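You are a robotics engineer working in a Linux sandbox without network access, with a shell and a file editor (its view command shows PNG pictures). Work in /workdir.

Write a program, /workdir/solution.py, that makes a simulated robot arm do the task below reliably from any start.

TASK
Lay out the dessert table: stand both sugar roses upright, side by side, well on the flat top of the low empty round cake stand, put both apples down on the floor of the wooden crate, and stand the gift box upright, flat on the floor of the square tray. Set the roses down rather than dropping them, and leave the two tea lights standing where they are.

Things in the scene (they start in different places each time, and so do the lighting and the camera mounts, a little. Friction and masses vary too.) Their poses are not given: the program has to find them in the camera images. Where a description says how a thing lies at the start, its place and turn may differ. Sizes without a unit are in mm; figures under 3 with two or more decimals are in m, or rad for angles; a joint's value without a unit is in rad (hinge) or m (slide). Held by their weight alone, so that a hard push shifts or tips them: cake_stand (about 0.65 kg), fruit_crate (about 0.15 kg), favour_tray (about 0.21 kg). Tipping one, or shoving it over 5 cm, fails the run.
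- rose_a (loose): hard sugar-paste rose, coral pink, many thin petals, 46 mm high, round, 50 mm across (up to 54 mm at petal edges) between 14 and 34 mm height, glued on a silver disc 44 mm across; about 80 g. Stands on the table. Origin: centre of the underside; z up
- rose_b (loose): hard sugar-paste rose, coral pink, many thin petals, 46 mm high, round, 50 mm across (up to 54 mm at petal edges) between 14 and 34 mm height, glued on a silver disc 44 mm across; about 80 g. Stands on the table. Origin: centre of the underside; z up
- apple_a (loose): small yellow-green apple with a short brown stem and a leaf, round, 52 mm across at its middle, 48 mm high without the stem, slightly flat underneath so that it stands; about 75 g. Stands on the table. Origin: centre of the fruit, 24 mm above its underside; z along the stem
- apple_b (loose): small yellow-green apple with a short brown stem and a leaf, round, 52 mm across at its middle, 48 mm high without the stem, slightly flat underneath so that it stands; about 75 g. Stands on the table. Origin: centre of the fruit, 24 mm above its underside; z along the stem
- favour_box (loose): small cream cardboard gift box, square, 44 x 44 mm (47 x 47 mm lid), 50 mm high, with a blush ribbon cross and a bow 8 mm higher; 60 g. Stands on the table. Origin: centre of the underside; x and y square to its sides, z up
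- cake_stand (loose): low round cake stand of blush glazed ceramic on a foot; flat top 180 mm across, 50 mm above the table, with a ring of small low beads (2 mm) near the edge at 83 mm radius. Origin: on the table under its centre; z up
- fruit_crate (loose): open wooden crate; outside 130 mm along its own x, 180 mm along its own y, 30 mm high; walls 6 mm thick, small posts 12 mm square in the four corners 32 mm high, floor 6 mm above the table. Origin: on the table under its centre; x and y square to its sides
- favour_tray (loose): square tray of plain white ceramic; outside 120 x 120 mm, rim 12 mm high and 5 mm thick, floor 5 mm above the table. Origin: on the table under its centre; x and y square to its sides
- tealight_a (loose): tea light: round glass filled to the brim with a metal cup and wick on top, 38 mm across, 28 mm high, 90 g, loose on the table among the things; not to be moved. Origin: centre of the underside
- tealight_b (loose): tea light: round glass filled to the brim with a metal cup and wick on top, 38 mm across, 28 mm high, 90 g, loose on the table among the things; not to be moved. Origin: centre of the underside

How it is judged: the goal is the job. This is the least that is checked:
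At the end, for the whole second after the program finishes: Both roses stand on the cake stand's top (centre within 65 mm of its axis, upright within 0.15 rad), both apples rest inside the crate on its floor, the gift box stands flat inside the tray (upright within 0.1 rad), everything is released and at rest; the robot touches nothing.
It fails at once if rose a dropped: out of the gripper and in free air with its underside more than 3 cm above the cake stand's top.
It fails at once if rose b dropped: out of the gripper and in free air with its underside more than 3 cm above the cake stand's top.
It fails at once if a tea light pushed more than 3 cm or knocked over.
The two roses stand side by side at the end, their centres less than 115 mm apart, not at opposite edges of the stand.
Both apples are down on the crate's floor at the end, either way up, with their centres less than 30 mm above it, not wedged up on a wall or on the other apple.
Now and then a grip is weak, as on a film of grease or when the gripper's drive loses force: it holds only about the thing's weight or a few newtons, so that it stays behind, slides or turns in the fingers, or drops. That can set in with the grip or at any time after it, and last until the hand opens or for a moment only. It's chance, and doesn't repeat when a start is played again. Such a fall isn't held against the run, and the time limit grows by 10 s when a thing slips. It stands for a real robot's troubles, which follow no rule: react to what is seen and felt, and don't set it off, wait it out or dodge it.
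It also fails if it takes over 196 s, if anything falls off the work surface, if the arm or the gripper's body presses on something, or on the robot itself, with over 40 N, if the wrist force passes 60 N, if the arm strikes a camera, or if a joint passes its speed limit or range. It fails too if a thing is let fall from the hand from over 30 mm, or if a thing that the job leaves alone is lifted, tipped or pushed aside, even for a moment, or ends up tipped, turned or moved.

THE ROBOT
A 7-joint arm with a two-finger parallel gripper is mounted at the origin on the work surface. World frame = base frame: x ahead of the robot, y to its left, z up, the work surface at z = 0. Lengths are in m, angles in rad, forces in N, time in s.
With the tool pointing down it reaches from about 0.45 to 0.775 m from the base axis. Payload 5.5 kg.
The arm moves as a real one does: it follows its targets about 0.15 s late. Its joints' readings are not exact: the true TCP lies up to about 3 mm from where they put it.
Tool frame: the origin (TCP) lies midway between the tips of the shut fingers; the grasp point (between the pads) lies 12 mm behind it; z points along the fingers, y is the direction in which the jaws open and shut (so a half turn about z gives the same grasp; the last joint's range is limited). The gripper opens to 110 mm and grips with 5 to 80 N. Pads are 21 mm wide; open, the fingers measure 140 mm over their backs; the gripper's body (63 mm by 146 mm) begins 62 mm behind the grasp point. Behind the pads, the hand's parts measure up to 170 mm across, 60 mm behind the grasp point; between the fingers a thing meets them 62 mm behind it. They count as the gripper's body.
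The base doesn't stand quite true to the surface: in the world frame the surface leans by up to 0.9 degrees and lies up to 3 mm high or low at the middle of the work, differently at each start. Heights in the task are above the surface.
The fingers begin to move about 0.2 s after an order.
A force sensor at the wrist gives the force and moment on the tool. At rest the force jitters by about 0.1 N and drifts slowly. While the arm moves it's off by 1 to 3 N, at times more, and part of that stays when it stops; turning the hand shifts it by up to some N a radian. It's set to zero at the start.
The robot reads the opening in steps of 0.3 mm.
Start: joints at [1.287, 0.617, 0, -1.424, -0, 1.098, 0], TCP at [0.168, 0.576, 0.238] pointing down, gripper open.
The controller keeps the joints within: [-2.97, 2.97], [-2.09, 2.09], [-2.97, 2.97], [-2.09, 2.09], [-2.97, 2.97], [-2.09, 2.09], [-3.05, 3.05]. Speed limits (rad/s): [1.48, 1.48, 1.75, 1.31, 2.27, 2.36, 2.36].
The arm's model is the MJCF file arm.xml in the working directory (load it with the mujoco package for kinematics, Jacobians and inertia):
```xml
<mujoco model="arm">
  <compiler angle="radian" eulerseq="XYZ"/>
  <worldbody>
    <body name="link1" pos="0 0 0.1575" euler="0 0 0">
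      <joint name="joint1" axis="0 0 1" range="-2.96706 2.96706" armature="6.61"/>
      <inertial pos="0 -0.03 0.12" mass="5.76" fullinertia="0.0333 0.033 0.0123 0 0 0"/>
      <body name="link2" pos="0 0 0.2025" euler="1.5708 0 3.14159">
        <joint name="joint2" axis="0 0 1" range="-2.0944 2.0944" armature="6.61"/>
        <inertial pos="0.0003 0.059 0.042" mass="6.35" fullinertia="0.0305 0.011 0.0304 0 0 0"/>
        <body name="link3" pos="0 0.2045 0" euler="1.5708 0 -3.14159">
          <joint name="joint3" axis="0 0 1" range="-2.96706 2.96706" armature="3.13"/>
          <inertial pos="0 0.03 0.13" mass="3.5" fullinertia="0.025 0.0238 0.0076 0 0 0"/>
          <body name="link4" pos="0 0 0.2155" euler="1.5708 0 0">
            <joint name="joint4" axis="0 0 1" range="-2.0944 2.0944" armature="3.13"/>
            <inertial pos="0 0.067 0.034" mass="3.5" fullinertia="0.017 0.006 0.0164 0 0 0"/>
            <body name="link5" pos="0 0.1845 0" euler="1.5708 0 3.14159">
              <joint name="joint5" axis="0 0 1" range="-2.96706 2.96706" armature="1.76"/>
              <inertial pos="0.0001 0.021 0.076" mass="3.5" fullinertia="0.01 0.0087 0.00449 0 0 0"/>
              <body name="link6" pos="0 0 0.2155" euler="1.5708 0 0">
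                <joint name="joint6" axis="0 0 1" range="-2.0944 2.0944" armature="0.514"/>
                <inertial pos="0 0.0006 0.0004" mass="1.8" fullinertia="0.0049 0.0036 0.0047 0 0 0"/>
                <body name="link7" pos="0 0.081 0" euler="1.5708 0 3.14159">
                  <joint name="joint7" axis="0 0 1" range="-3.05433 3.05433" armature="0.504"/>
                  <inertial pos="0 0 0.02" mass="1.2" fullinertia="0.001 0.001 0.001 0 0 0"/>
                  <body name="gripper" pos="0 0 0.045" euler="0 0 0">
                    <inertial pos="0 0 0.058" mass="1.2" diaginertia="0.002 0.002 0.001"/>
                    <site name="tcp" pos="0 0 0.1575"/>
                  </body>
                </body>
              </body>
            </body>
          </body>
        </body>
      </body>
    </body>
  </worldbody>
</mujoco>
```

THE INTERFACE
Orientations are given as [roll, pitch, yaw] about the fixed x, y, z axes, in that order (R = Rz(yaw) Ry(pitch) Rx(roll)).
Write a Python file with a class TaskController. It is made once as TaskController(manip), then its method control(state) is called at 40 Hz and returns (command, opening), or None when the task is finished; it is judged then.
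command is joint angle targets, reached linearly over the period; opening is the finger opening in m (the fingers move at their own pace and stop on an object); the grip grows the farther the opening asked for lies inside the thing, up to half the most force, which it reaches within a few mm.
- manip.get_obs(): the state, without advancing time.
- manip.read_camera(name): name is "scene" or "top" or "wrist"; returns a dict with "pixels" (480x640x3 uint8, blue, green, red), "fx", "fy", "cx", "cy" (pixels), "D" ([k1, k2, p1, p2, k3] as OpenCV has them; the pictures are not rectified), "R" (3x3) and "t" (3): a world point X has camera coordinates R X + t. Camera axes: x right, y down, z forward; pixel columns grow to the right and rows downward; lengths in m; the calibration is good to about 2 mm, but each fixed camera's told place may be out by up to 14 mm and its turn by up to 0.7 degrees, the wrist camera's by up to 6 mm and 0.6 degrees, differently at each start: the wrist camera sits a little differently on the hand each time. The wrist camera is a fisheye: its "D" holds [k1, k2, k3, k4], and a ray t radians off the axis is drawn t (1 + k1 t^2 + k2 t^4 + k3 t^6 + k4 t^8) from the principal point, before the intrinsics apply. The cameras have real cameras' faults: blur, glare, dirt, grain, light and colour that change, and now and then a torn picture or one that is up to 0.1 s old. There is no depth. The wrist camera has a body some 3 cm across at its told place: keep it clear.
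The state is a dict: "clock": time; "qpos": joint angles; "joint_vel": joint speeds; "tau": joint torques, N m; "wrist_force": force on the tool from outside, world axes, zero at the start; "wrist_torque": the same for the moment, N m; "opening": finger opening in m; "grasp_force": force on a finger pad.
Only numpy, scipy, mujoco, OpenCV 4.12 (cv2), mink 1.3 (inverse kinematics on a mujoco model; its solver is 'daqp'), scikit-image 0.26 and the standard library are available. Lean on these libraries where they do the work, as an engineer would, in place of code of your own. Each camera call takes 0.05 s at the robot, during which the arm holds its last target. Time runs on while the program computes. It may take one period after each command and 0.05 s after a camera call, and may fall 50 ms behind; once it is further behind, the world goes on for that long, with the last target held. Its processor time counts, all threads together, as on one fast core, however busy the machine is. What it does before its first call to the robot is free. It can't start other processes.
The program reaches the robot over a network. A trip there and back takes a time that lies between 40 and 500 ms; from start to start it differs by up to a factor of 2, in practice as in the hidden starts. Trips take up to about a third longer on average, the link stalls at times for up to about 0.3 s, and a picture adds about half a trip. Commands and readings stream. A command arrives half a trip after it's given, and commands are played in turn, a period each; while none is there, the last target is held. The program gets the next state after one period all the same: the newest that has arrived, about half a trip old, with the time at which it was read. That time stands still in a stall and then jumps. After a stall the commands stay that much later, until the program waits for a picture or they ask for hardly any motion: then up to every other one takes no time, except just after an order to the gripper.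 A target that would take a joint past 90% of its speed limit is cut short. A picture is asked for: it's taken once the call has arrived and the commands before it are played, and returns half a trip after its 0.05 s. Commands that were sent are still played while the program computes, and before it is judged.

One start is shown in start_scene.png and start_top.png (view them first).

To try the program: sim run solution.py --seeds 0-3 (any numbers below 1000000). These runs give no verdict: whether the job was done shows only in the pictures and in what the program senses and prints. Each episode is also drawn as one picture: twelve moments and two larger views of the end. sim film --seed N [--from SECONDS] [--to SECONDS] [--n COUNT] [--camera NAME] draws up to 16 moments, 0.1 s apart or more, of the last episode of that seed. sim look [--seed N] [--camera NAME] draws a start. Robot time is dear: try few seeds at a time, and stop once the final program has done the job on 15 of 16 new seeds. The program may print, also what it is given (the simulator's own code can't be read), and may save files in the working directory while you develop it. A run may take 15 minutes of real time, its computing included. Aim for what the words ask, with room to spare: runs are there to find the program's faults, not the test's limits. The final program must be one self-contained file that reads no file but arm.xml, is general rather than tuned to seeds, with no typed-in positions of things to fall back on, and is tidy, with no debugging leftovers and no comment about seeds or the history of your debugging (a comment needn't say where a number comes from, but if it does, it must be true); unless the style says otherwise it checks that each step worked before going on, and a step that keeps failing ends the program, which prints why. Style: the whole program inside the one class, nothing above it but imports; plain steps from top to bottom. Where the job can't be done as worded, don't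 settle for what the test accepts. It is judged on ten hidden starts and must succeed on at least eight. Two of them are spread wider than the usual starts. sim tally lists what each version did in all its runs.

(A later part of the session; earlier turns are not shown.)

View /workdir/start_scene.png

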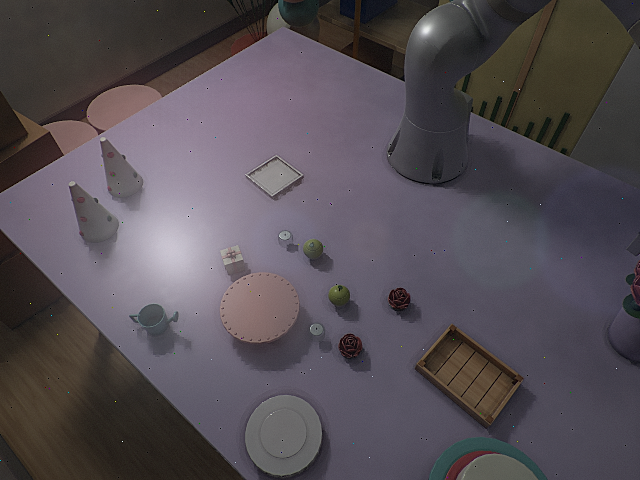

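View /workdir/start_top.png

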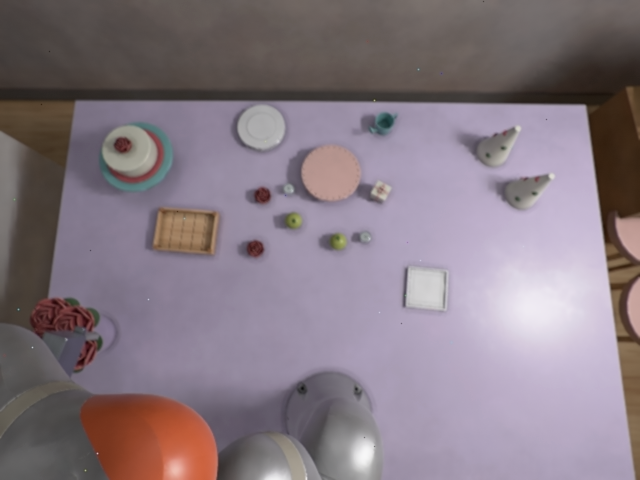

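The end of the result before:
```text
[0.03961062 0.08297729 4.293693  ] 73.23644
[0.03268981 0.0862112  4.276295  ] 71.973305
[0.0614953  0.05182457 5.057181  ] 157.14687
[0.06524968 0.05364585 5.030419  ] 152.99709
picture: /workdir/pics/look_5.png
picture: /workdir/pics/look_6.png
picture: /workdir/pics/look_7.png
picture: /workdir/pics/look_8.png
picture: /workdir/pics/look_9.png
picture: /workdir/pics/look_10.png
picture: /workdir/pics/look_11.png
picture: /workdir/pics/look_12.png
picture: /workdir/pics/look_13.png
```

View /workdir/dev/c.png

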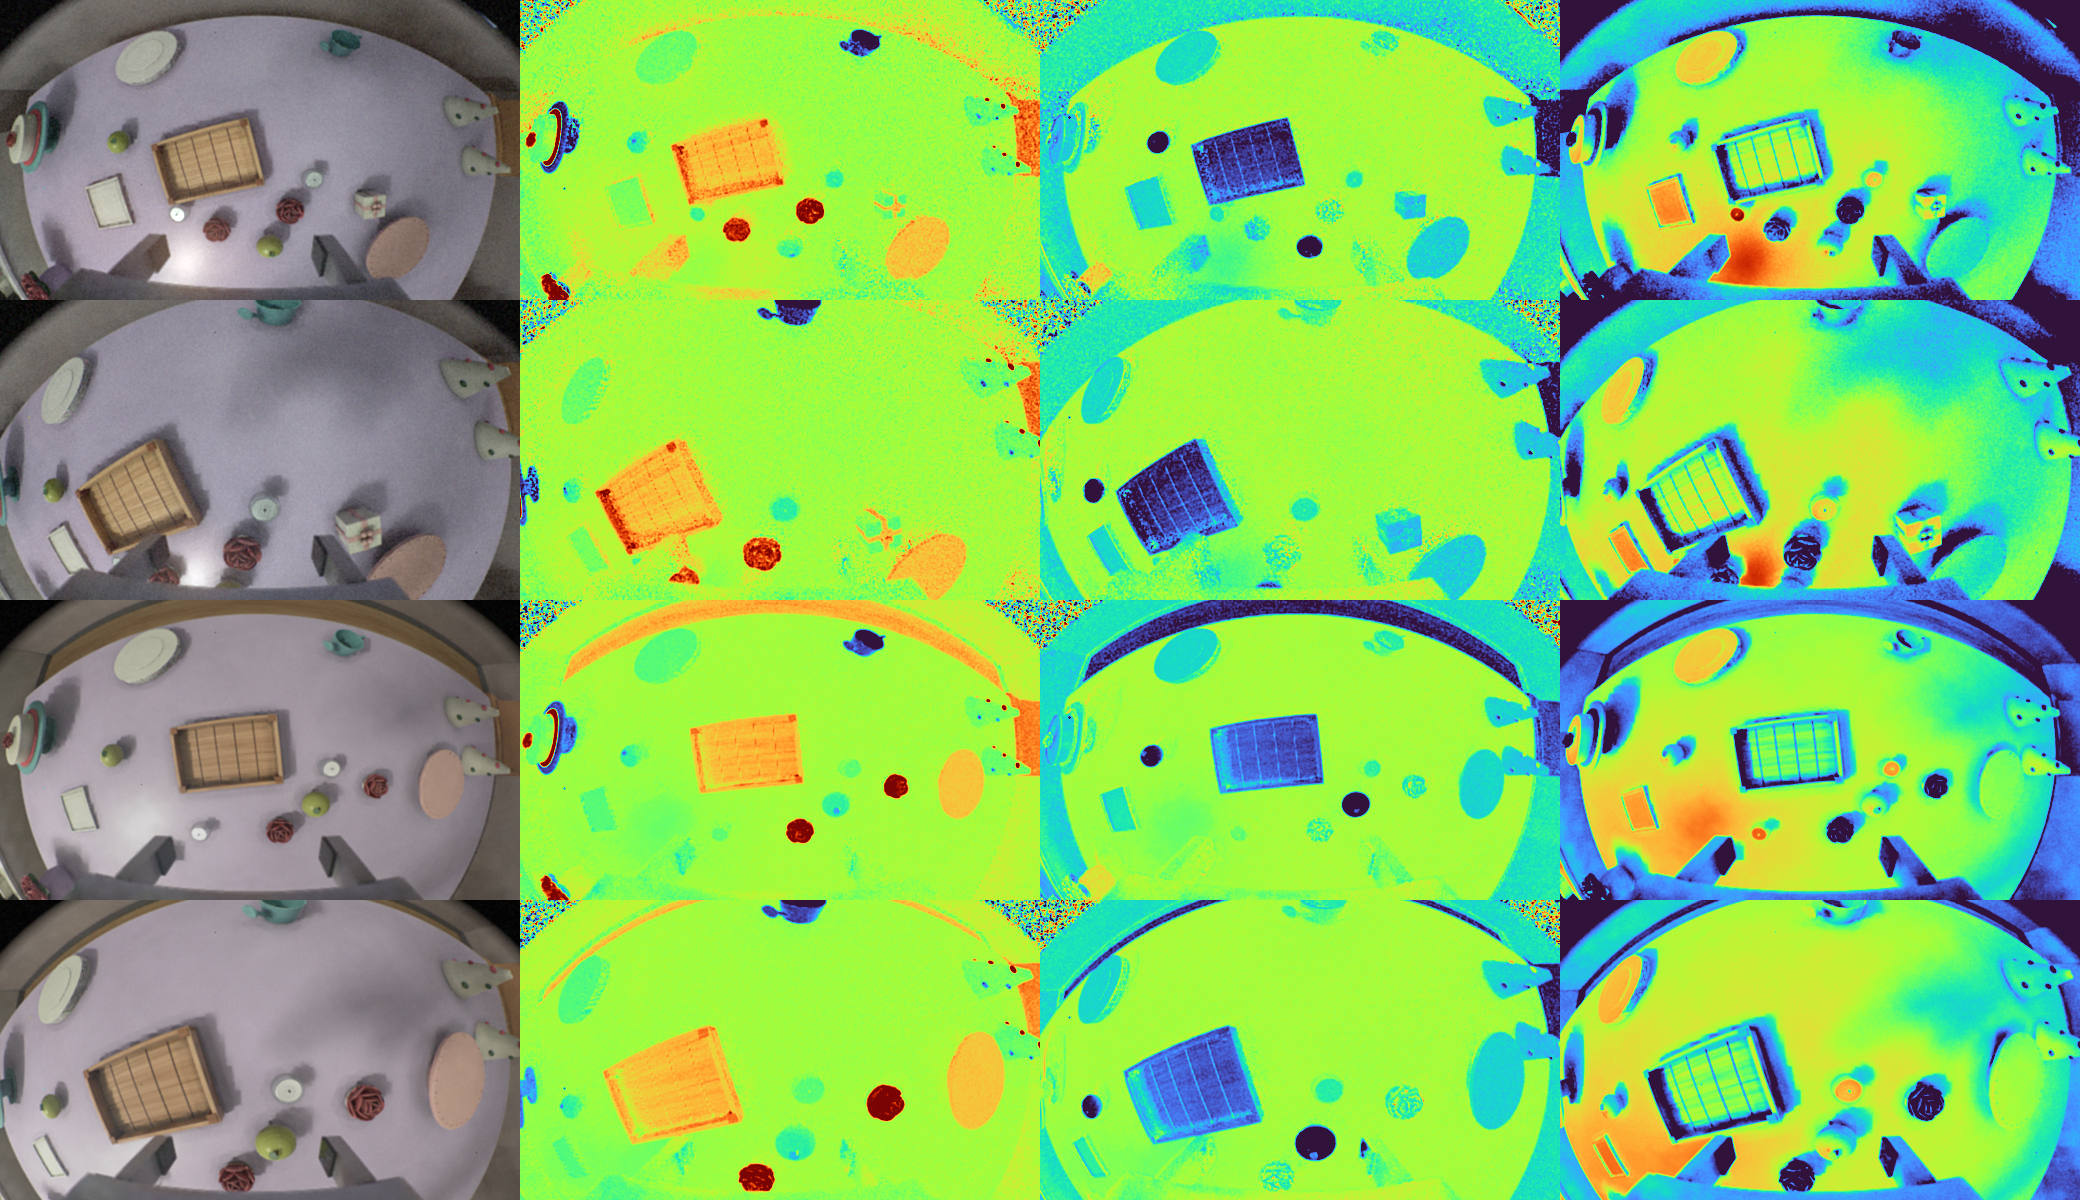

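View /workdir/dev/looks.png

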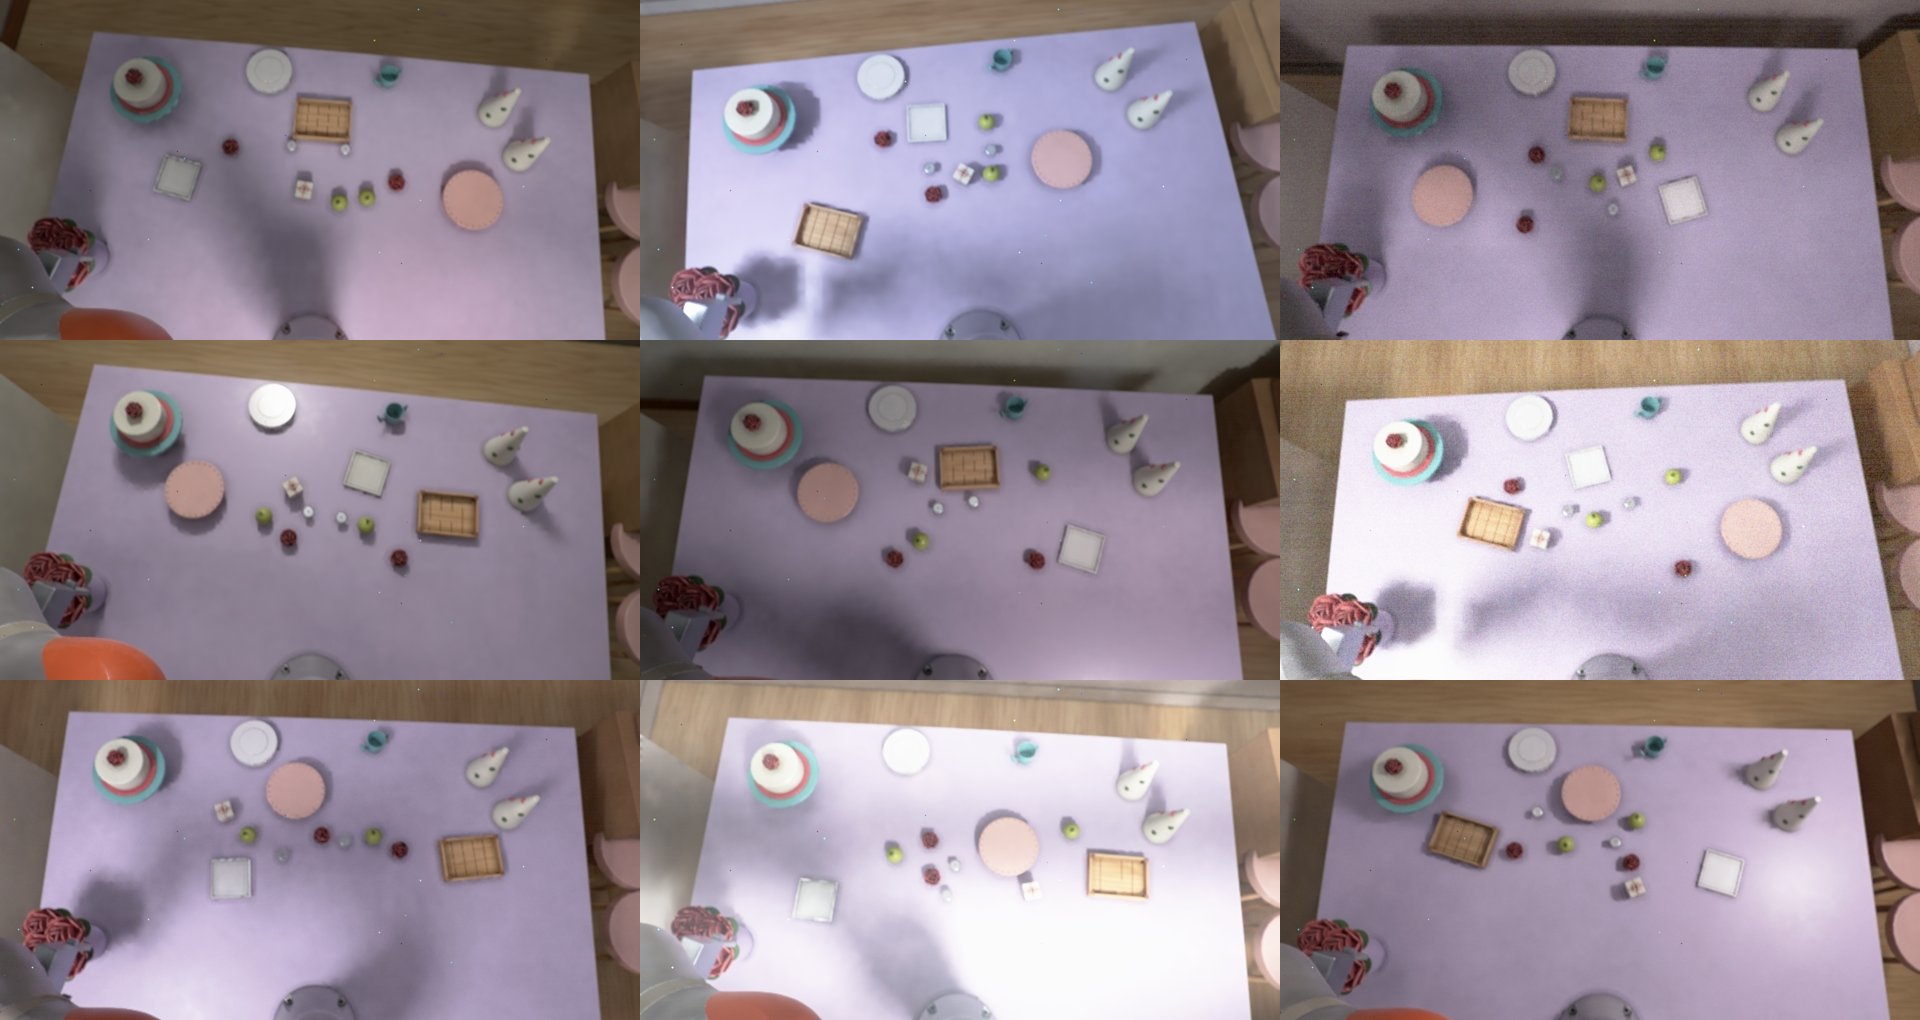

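```bash
cd /workdir; mkdir -p dev/old; mv dev/data/* dev/old/; python - <<'EOF'
s=open('dev/probe.py').read()
i=s.index("    def run(s):")
s=s[:i]+'''    def run(s):
        s.snap('scene','top')
        p,R=s.fk(s.q)
        yield from s.move(p*[0.92,0.92,1]+[0,0,0.08],np.pi+1.287)
        for a,r,z,rel in ((0.62,0.54,0.25,0),(0.25,0.58,0.21,1.4),(0,0.54,0.25,0),(-0.62,0.54,0.25,0),(-0.25,0.58,0.21,-1.4),(0.0,0.66,0.17,-2.6)):
            yield from s.move([r*np.cos(a),r*np.sin(a),z],np.pi+a+rel)
            s.snap('wrist')
'''
s=s.replace("/0.55))","/0.55*(0.55 if np.abs(q1-q0).argmax()==6 else 1)))").replace("n=int(40*max(0.8,","n=int(40*max(1.2,")
s=s.replace("q0=s.q.copy(); q1=s.ik(np.array(p),yaw,q0);","q0=s.q.copy(); g=q0.copy(); g[0]=np.arctan2(p[1],p[0]); g[6]=g[0]+np.pi-yaw; q1=s.ik(np.array(p),yaw,g);")
s=s.replace("np.abs(q1-q0).max()/0.55*(0.55 if np.abs(q1-q0).argmax()==6 else 1)","(np.abs(q1-q0)/[.6,.6,.6,.55,1,1,1.05]).max()")
s=s.replace("print(n,round","0 and print(n,round")
open('dev/probe.py','w').write(s)
EOF
grep -n "def move" -A3 dev/probe.py; for s in 5 7 9 11 12; do sim run dev/probe.py --seeds $s | grep -v drawn; mv dev/data/p_*.pkl dev/data/s$s.pkl; done
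python - <<'EOF'
import pickle,cv2,numpy as np
rows=[]
for s in (5,7,9,11,12):
    rec,log=pickle.load(open(f'dev/data/s{s}.pkl','rb'))
    rows.append(np.hstack([rec[i][1]['pixels'][20:360,60:580] for i in (0,3,4,7)]))
cv2.imwrite('dev/m.png',np.vstack(rows))
EOF
```

View /workdir/dev/m.png

```text
26:    def move(s,p,yaw):
27-        q0=s.q.copy(); g=q0.copy(); g[0]=np.arctan2(p[1],p[0]); g[6]=g[0]+np.pi-yaw; q1=s.ik(np.array(p),yaw,g); n=int(40*max(1.2,(np.abs(q1-q0)/[.6,.6,.6,.55,1,1,1.05]).max()))
28-        for i in range(1,n+1):
29-            u=i/n; s.q=q0+(q1-q0)*u**3*(10-15*u+6*u*u); yield
seed 5: ran (14.62 s)
  peaks (forces smoothed over 0.04 s; joint_speed as a share of its limit): {'wrist_N': 3.31, 'joint_speed': 0.81}
1 run
seed 7: ran (14.06 s)
  peaks (forces smoothed over 0.04 s; joint_speed as a share of its limit): {'wrist_N': 3.49, 'joint_speed': 0.81}
1 run
seed 9: ran (14.1 s)
  peaks (forces smoothed over 0.04 s; joint_speed as a share of its limit): {'wrist_N': 3.3, 'joint_speed': 0.81}
1 run
seed 11: ran (13.88 s)
  peaks (forces smoothed over 0.04 s; joint_speed as a share of its limit): {'wrist_N': 3.31, 'joint_speed': 0.81}
1 run
seed 12: ran (13.9 s)
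  peaks (forces smoothed over 0.04 s; joint_speed as a share of its limit): {'wrist_N': 7.25, 'joint_speed': 0.81}
1 run
```

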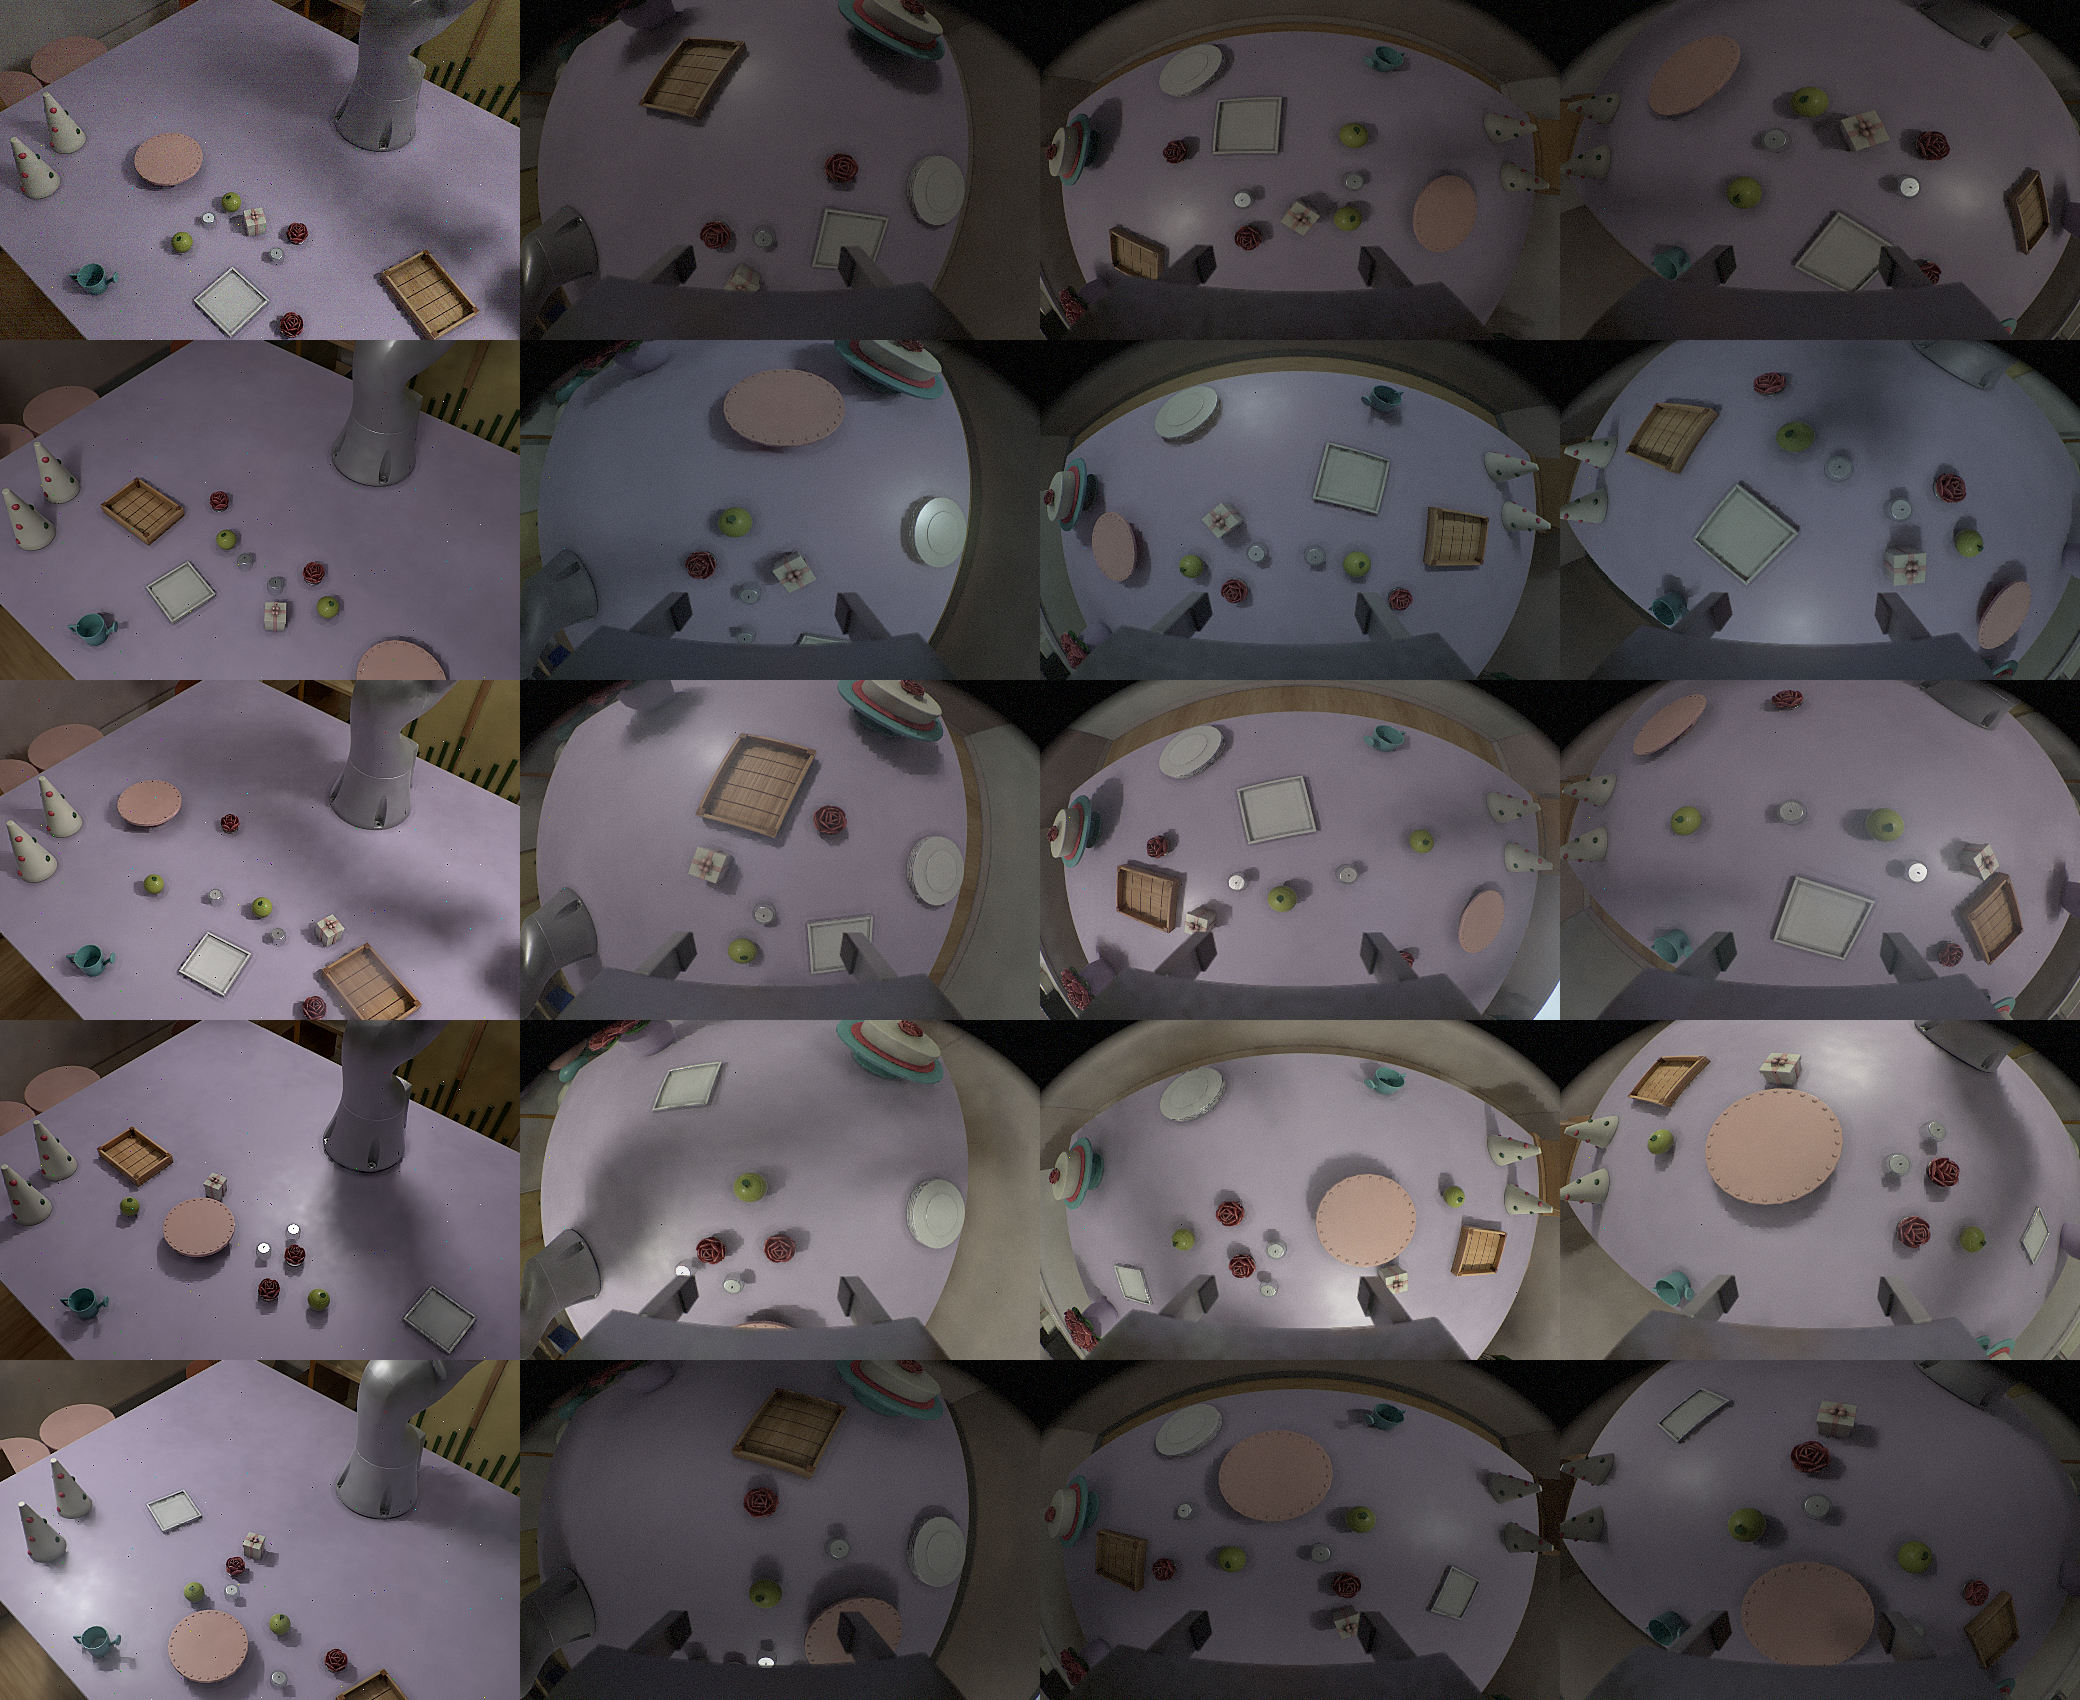

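```bash
cd /workdir; cat > dev/o.py <<'EOF'
import pickle,cv2,numpy as np,warnings
warnings.simplefilter('ignore')
np.set_printoptions(precision=2,suppress=True,linewidth=150)
def proj(c,X):
    P=X@c['R'].T+c['t']; r=np.hypot(P[...,0],P[...,1])+1e-9; t=np.arctan2(r,P[...,2]); D=c['D']
    d=t*(1+D[0]*t**2+D[1]*t**4+D[2]*t**6+D[3]*t**8)/r
    return (c['fx']*P[...,0]*d+c['cx']).astype('f4'),(c['fy']*P[...,1]*d+c['cy']).astype('f4'),t
xs=np.arange(0.95,0.25,-0.002); ys=np.arange(0.68,-0.68,-0.002)
X=np.dstack(np.broadcast_arrays(xs[:,None],ys[None],0.028))
hand=np.ones((480,640),'u1'); hand[305:]=0; hand[265:,150:245]=0; hand[265:,362:440]=0
rows=[]
for s in (5,7,9,11,12):
    rec,log=pickle.load(open(f'dev/data/s{s}.pkl','rb'))
    S=[]
    for n,c,st,q in rec[2:]:
        im=cv2.GaussianBlur(c['pixels'].astype('f4'),(0,0),0.8); L=np.log(im+4)
        F=np.dstack([L[...,2]-L[...,1],L[...,0]-L[...,1],L[...,1]])
        F-=np.median(F[100:280,150:500].reshape(-1,3),0)
        F[hand==0]=np.nan
        u,v,t=proj(c,X); o=cv2.remap(F,u,v,cv2.INTER_LINEAR,borderValue=(np.nan,)*3)
        C=-c['R'].T@c['t']; o[np.hypot(X[...,0]-C[0],X[...,1]-C[1])>1.3*C[2]]=np.nan; S.append(o)
    M=np.nan_to_num(np.nanmedian(S,0))
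    g=lambda a,s: cv2.applyColorMap(np.clip(128+a*128/s,0,255).astype(np.uint8),cv2.COLORMAP_TURBO)
    rows.append(np.hstack([g(M[...,0],.3),g(M[...,1],.3),g(M[...,2],.6)]))
    if s==12:
        for st,q,op in log[::14]: print(round(st['clock'],2),np.array(st['wrist_force']),np.array(st['qpos']))
cv2.imwrite('dev/m.png',np.vstack(rows))
EOF
python dev/o.py
```

View /workdir/dev/m.png

```text
0.0 [0. 0. 0.] [ 1.29  0.62 -0.   -1.42  0.    1.1   0.  ]
0.63 [-0.31  0.43 -0.43] [ 1.29  0.61  0.   -1.43 -0.    1.1   0.  ]
0.98 [-1.09  0.72 -0.9 ] [ 1.29  0.56  0.   -1.45  0.    1.14  0.  ]
1.33 [ 0.89 -0.08  0.87] [ 1.29  0.47 -0.   -1.48 -0.    1.19  0.  ]
1.68 [-0.53 -0.21  0.39] [ 1.29  0.44  0.   -1.49  0.    1.21  0.  ]
2.03 [-0.63  0.12  0.1 ] [ 1.29  0.44  0.   -1.49  0.    1.21  0.  ]
2.38 [-1.14  1.5  -1.84] [ 1.2   0.44  0.   -1.51  0.    1.19  0.  ]
2.7 [ 0.34  3.88 -2.99] [ 0.91  0.46 -0.   -1.56 -0.    1.12  0.  ]
3.08 [-0.86  1.71 -0.04] [ 0.69  0.47  0.   -1.6   0.    1.07  0.  ]
3.6 [-0.34  0.92  0.04] [ 0.62  0.48 -0.   -1.61  0.    1.05 -0.  ]
3.94 [-1.32  3.03  0.43] [ 0.61  0.48  0.   -1.61  0.    1.05 -0.04]
4.3 [-1.51  3.48  0.45] [ 0.5   0.52  0.   -1.58  0.    1.04 -0.45]
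4.65 [-0.25 -1.15 -0.91] [ 0.33  0.58 -0.   -1.54 -0.    1.02 -1.09]
5.0 [ 0.74 -1.03 -0.17] [ 0.25  0.61 -0.   -1.52 -0.    1.02 -1.38]
5.52 [-0.17 -0.13  0.08] [ 0.25  0.61 -0.   -1.52  0.    1.02 -1.4 ]
5.87 [ 1.09 -0.21  1.23] [ 0.23  0.6   0.   -1.52  0.    1.02 -1.31]
6.22 [-1.42  3.25  2.98] [ 0.15  0.55  0.   -1.56 -0.    1.03 -0.81]
6.57 [-2.2  -0.33 -1.11] [ 0.04  0.5  -0.   -1.6  -0.    1.04 -0.21]
6.92 [0.38 1.78 0.67] [ 0.    0.48 -0.   -1.61  0.    1.05 -0.01]
7.47 [0.56 1.84 0.36] [-0.    0.48  0.   -1.61 -0.    1.05 -0.  ]
7.82 [ 1.22  5.33 -0.55] [-0.09  0.48  0.   -1.61  0.    1.05  0.  ]
8.17 [ 0.67  1.57 -2.6 ] [-0.38  0.48 -0.   -1.61 -0.    1.05 -0.  ]
8.51 [-1.13 -1.36  0.06] [-0.6   0.48 -0.   -1.61 -0.    1.05  0.  ]
9.05 [0.81 1.51 0.18] [-0.62  0.48  0.   -1.61 -0.    1.05  0.  ]
9.4 [-0.76  0.37  0.24] [-0.61  0.48 -0.   -1.61 -0.    1.05  0.04]
9.75 [2.92 0.06 0.54] [-0.5   0.52 -0.   -1.58 -0.    1.04  0.45]
10.1 [ 2.85  1.16 -1.77] [-0.33  0.58  0.   -1.54  0.    1.02  1.09]
10.45 [ 1.53  1.55 -0.19] [-0.25  0.61  0.   -1.52  0.    1.02  1.38]
10.97 [1.48 0.52 0.31] [-0.25  0.61 -0.   -1.52  0.    1.02  1.4 ]
11.32 [ 0.02  0.63 -0.84] [-0.23  0.62 -0.   -1.5  -0.    1.02  1.49]
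11.68 [1.44 1.08 1.24] [-0.12  0.72 -0.   -1.38  0.    1.04  2.01]
12.03 [ 2.63 -0.13  0.79] [-0.02  0.81  0.   -1.26  0.    1.07  2.51]
12.38 [ 1.48 -0.31 -0.04] [-0.    0.83  0.   -1.24  0.    1.07  2.6 ]
```

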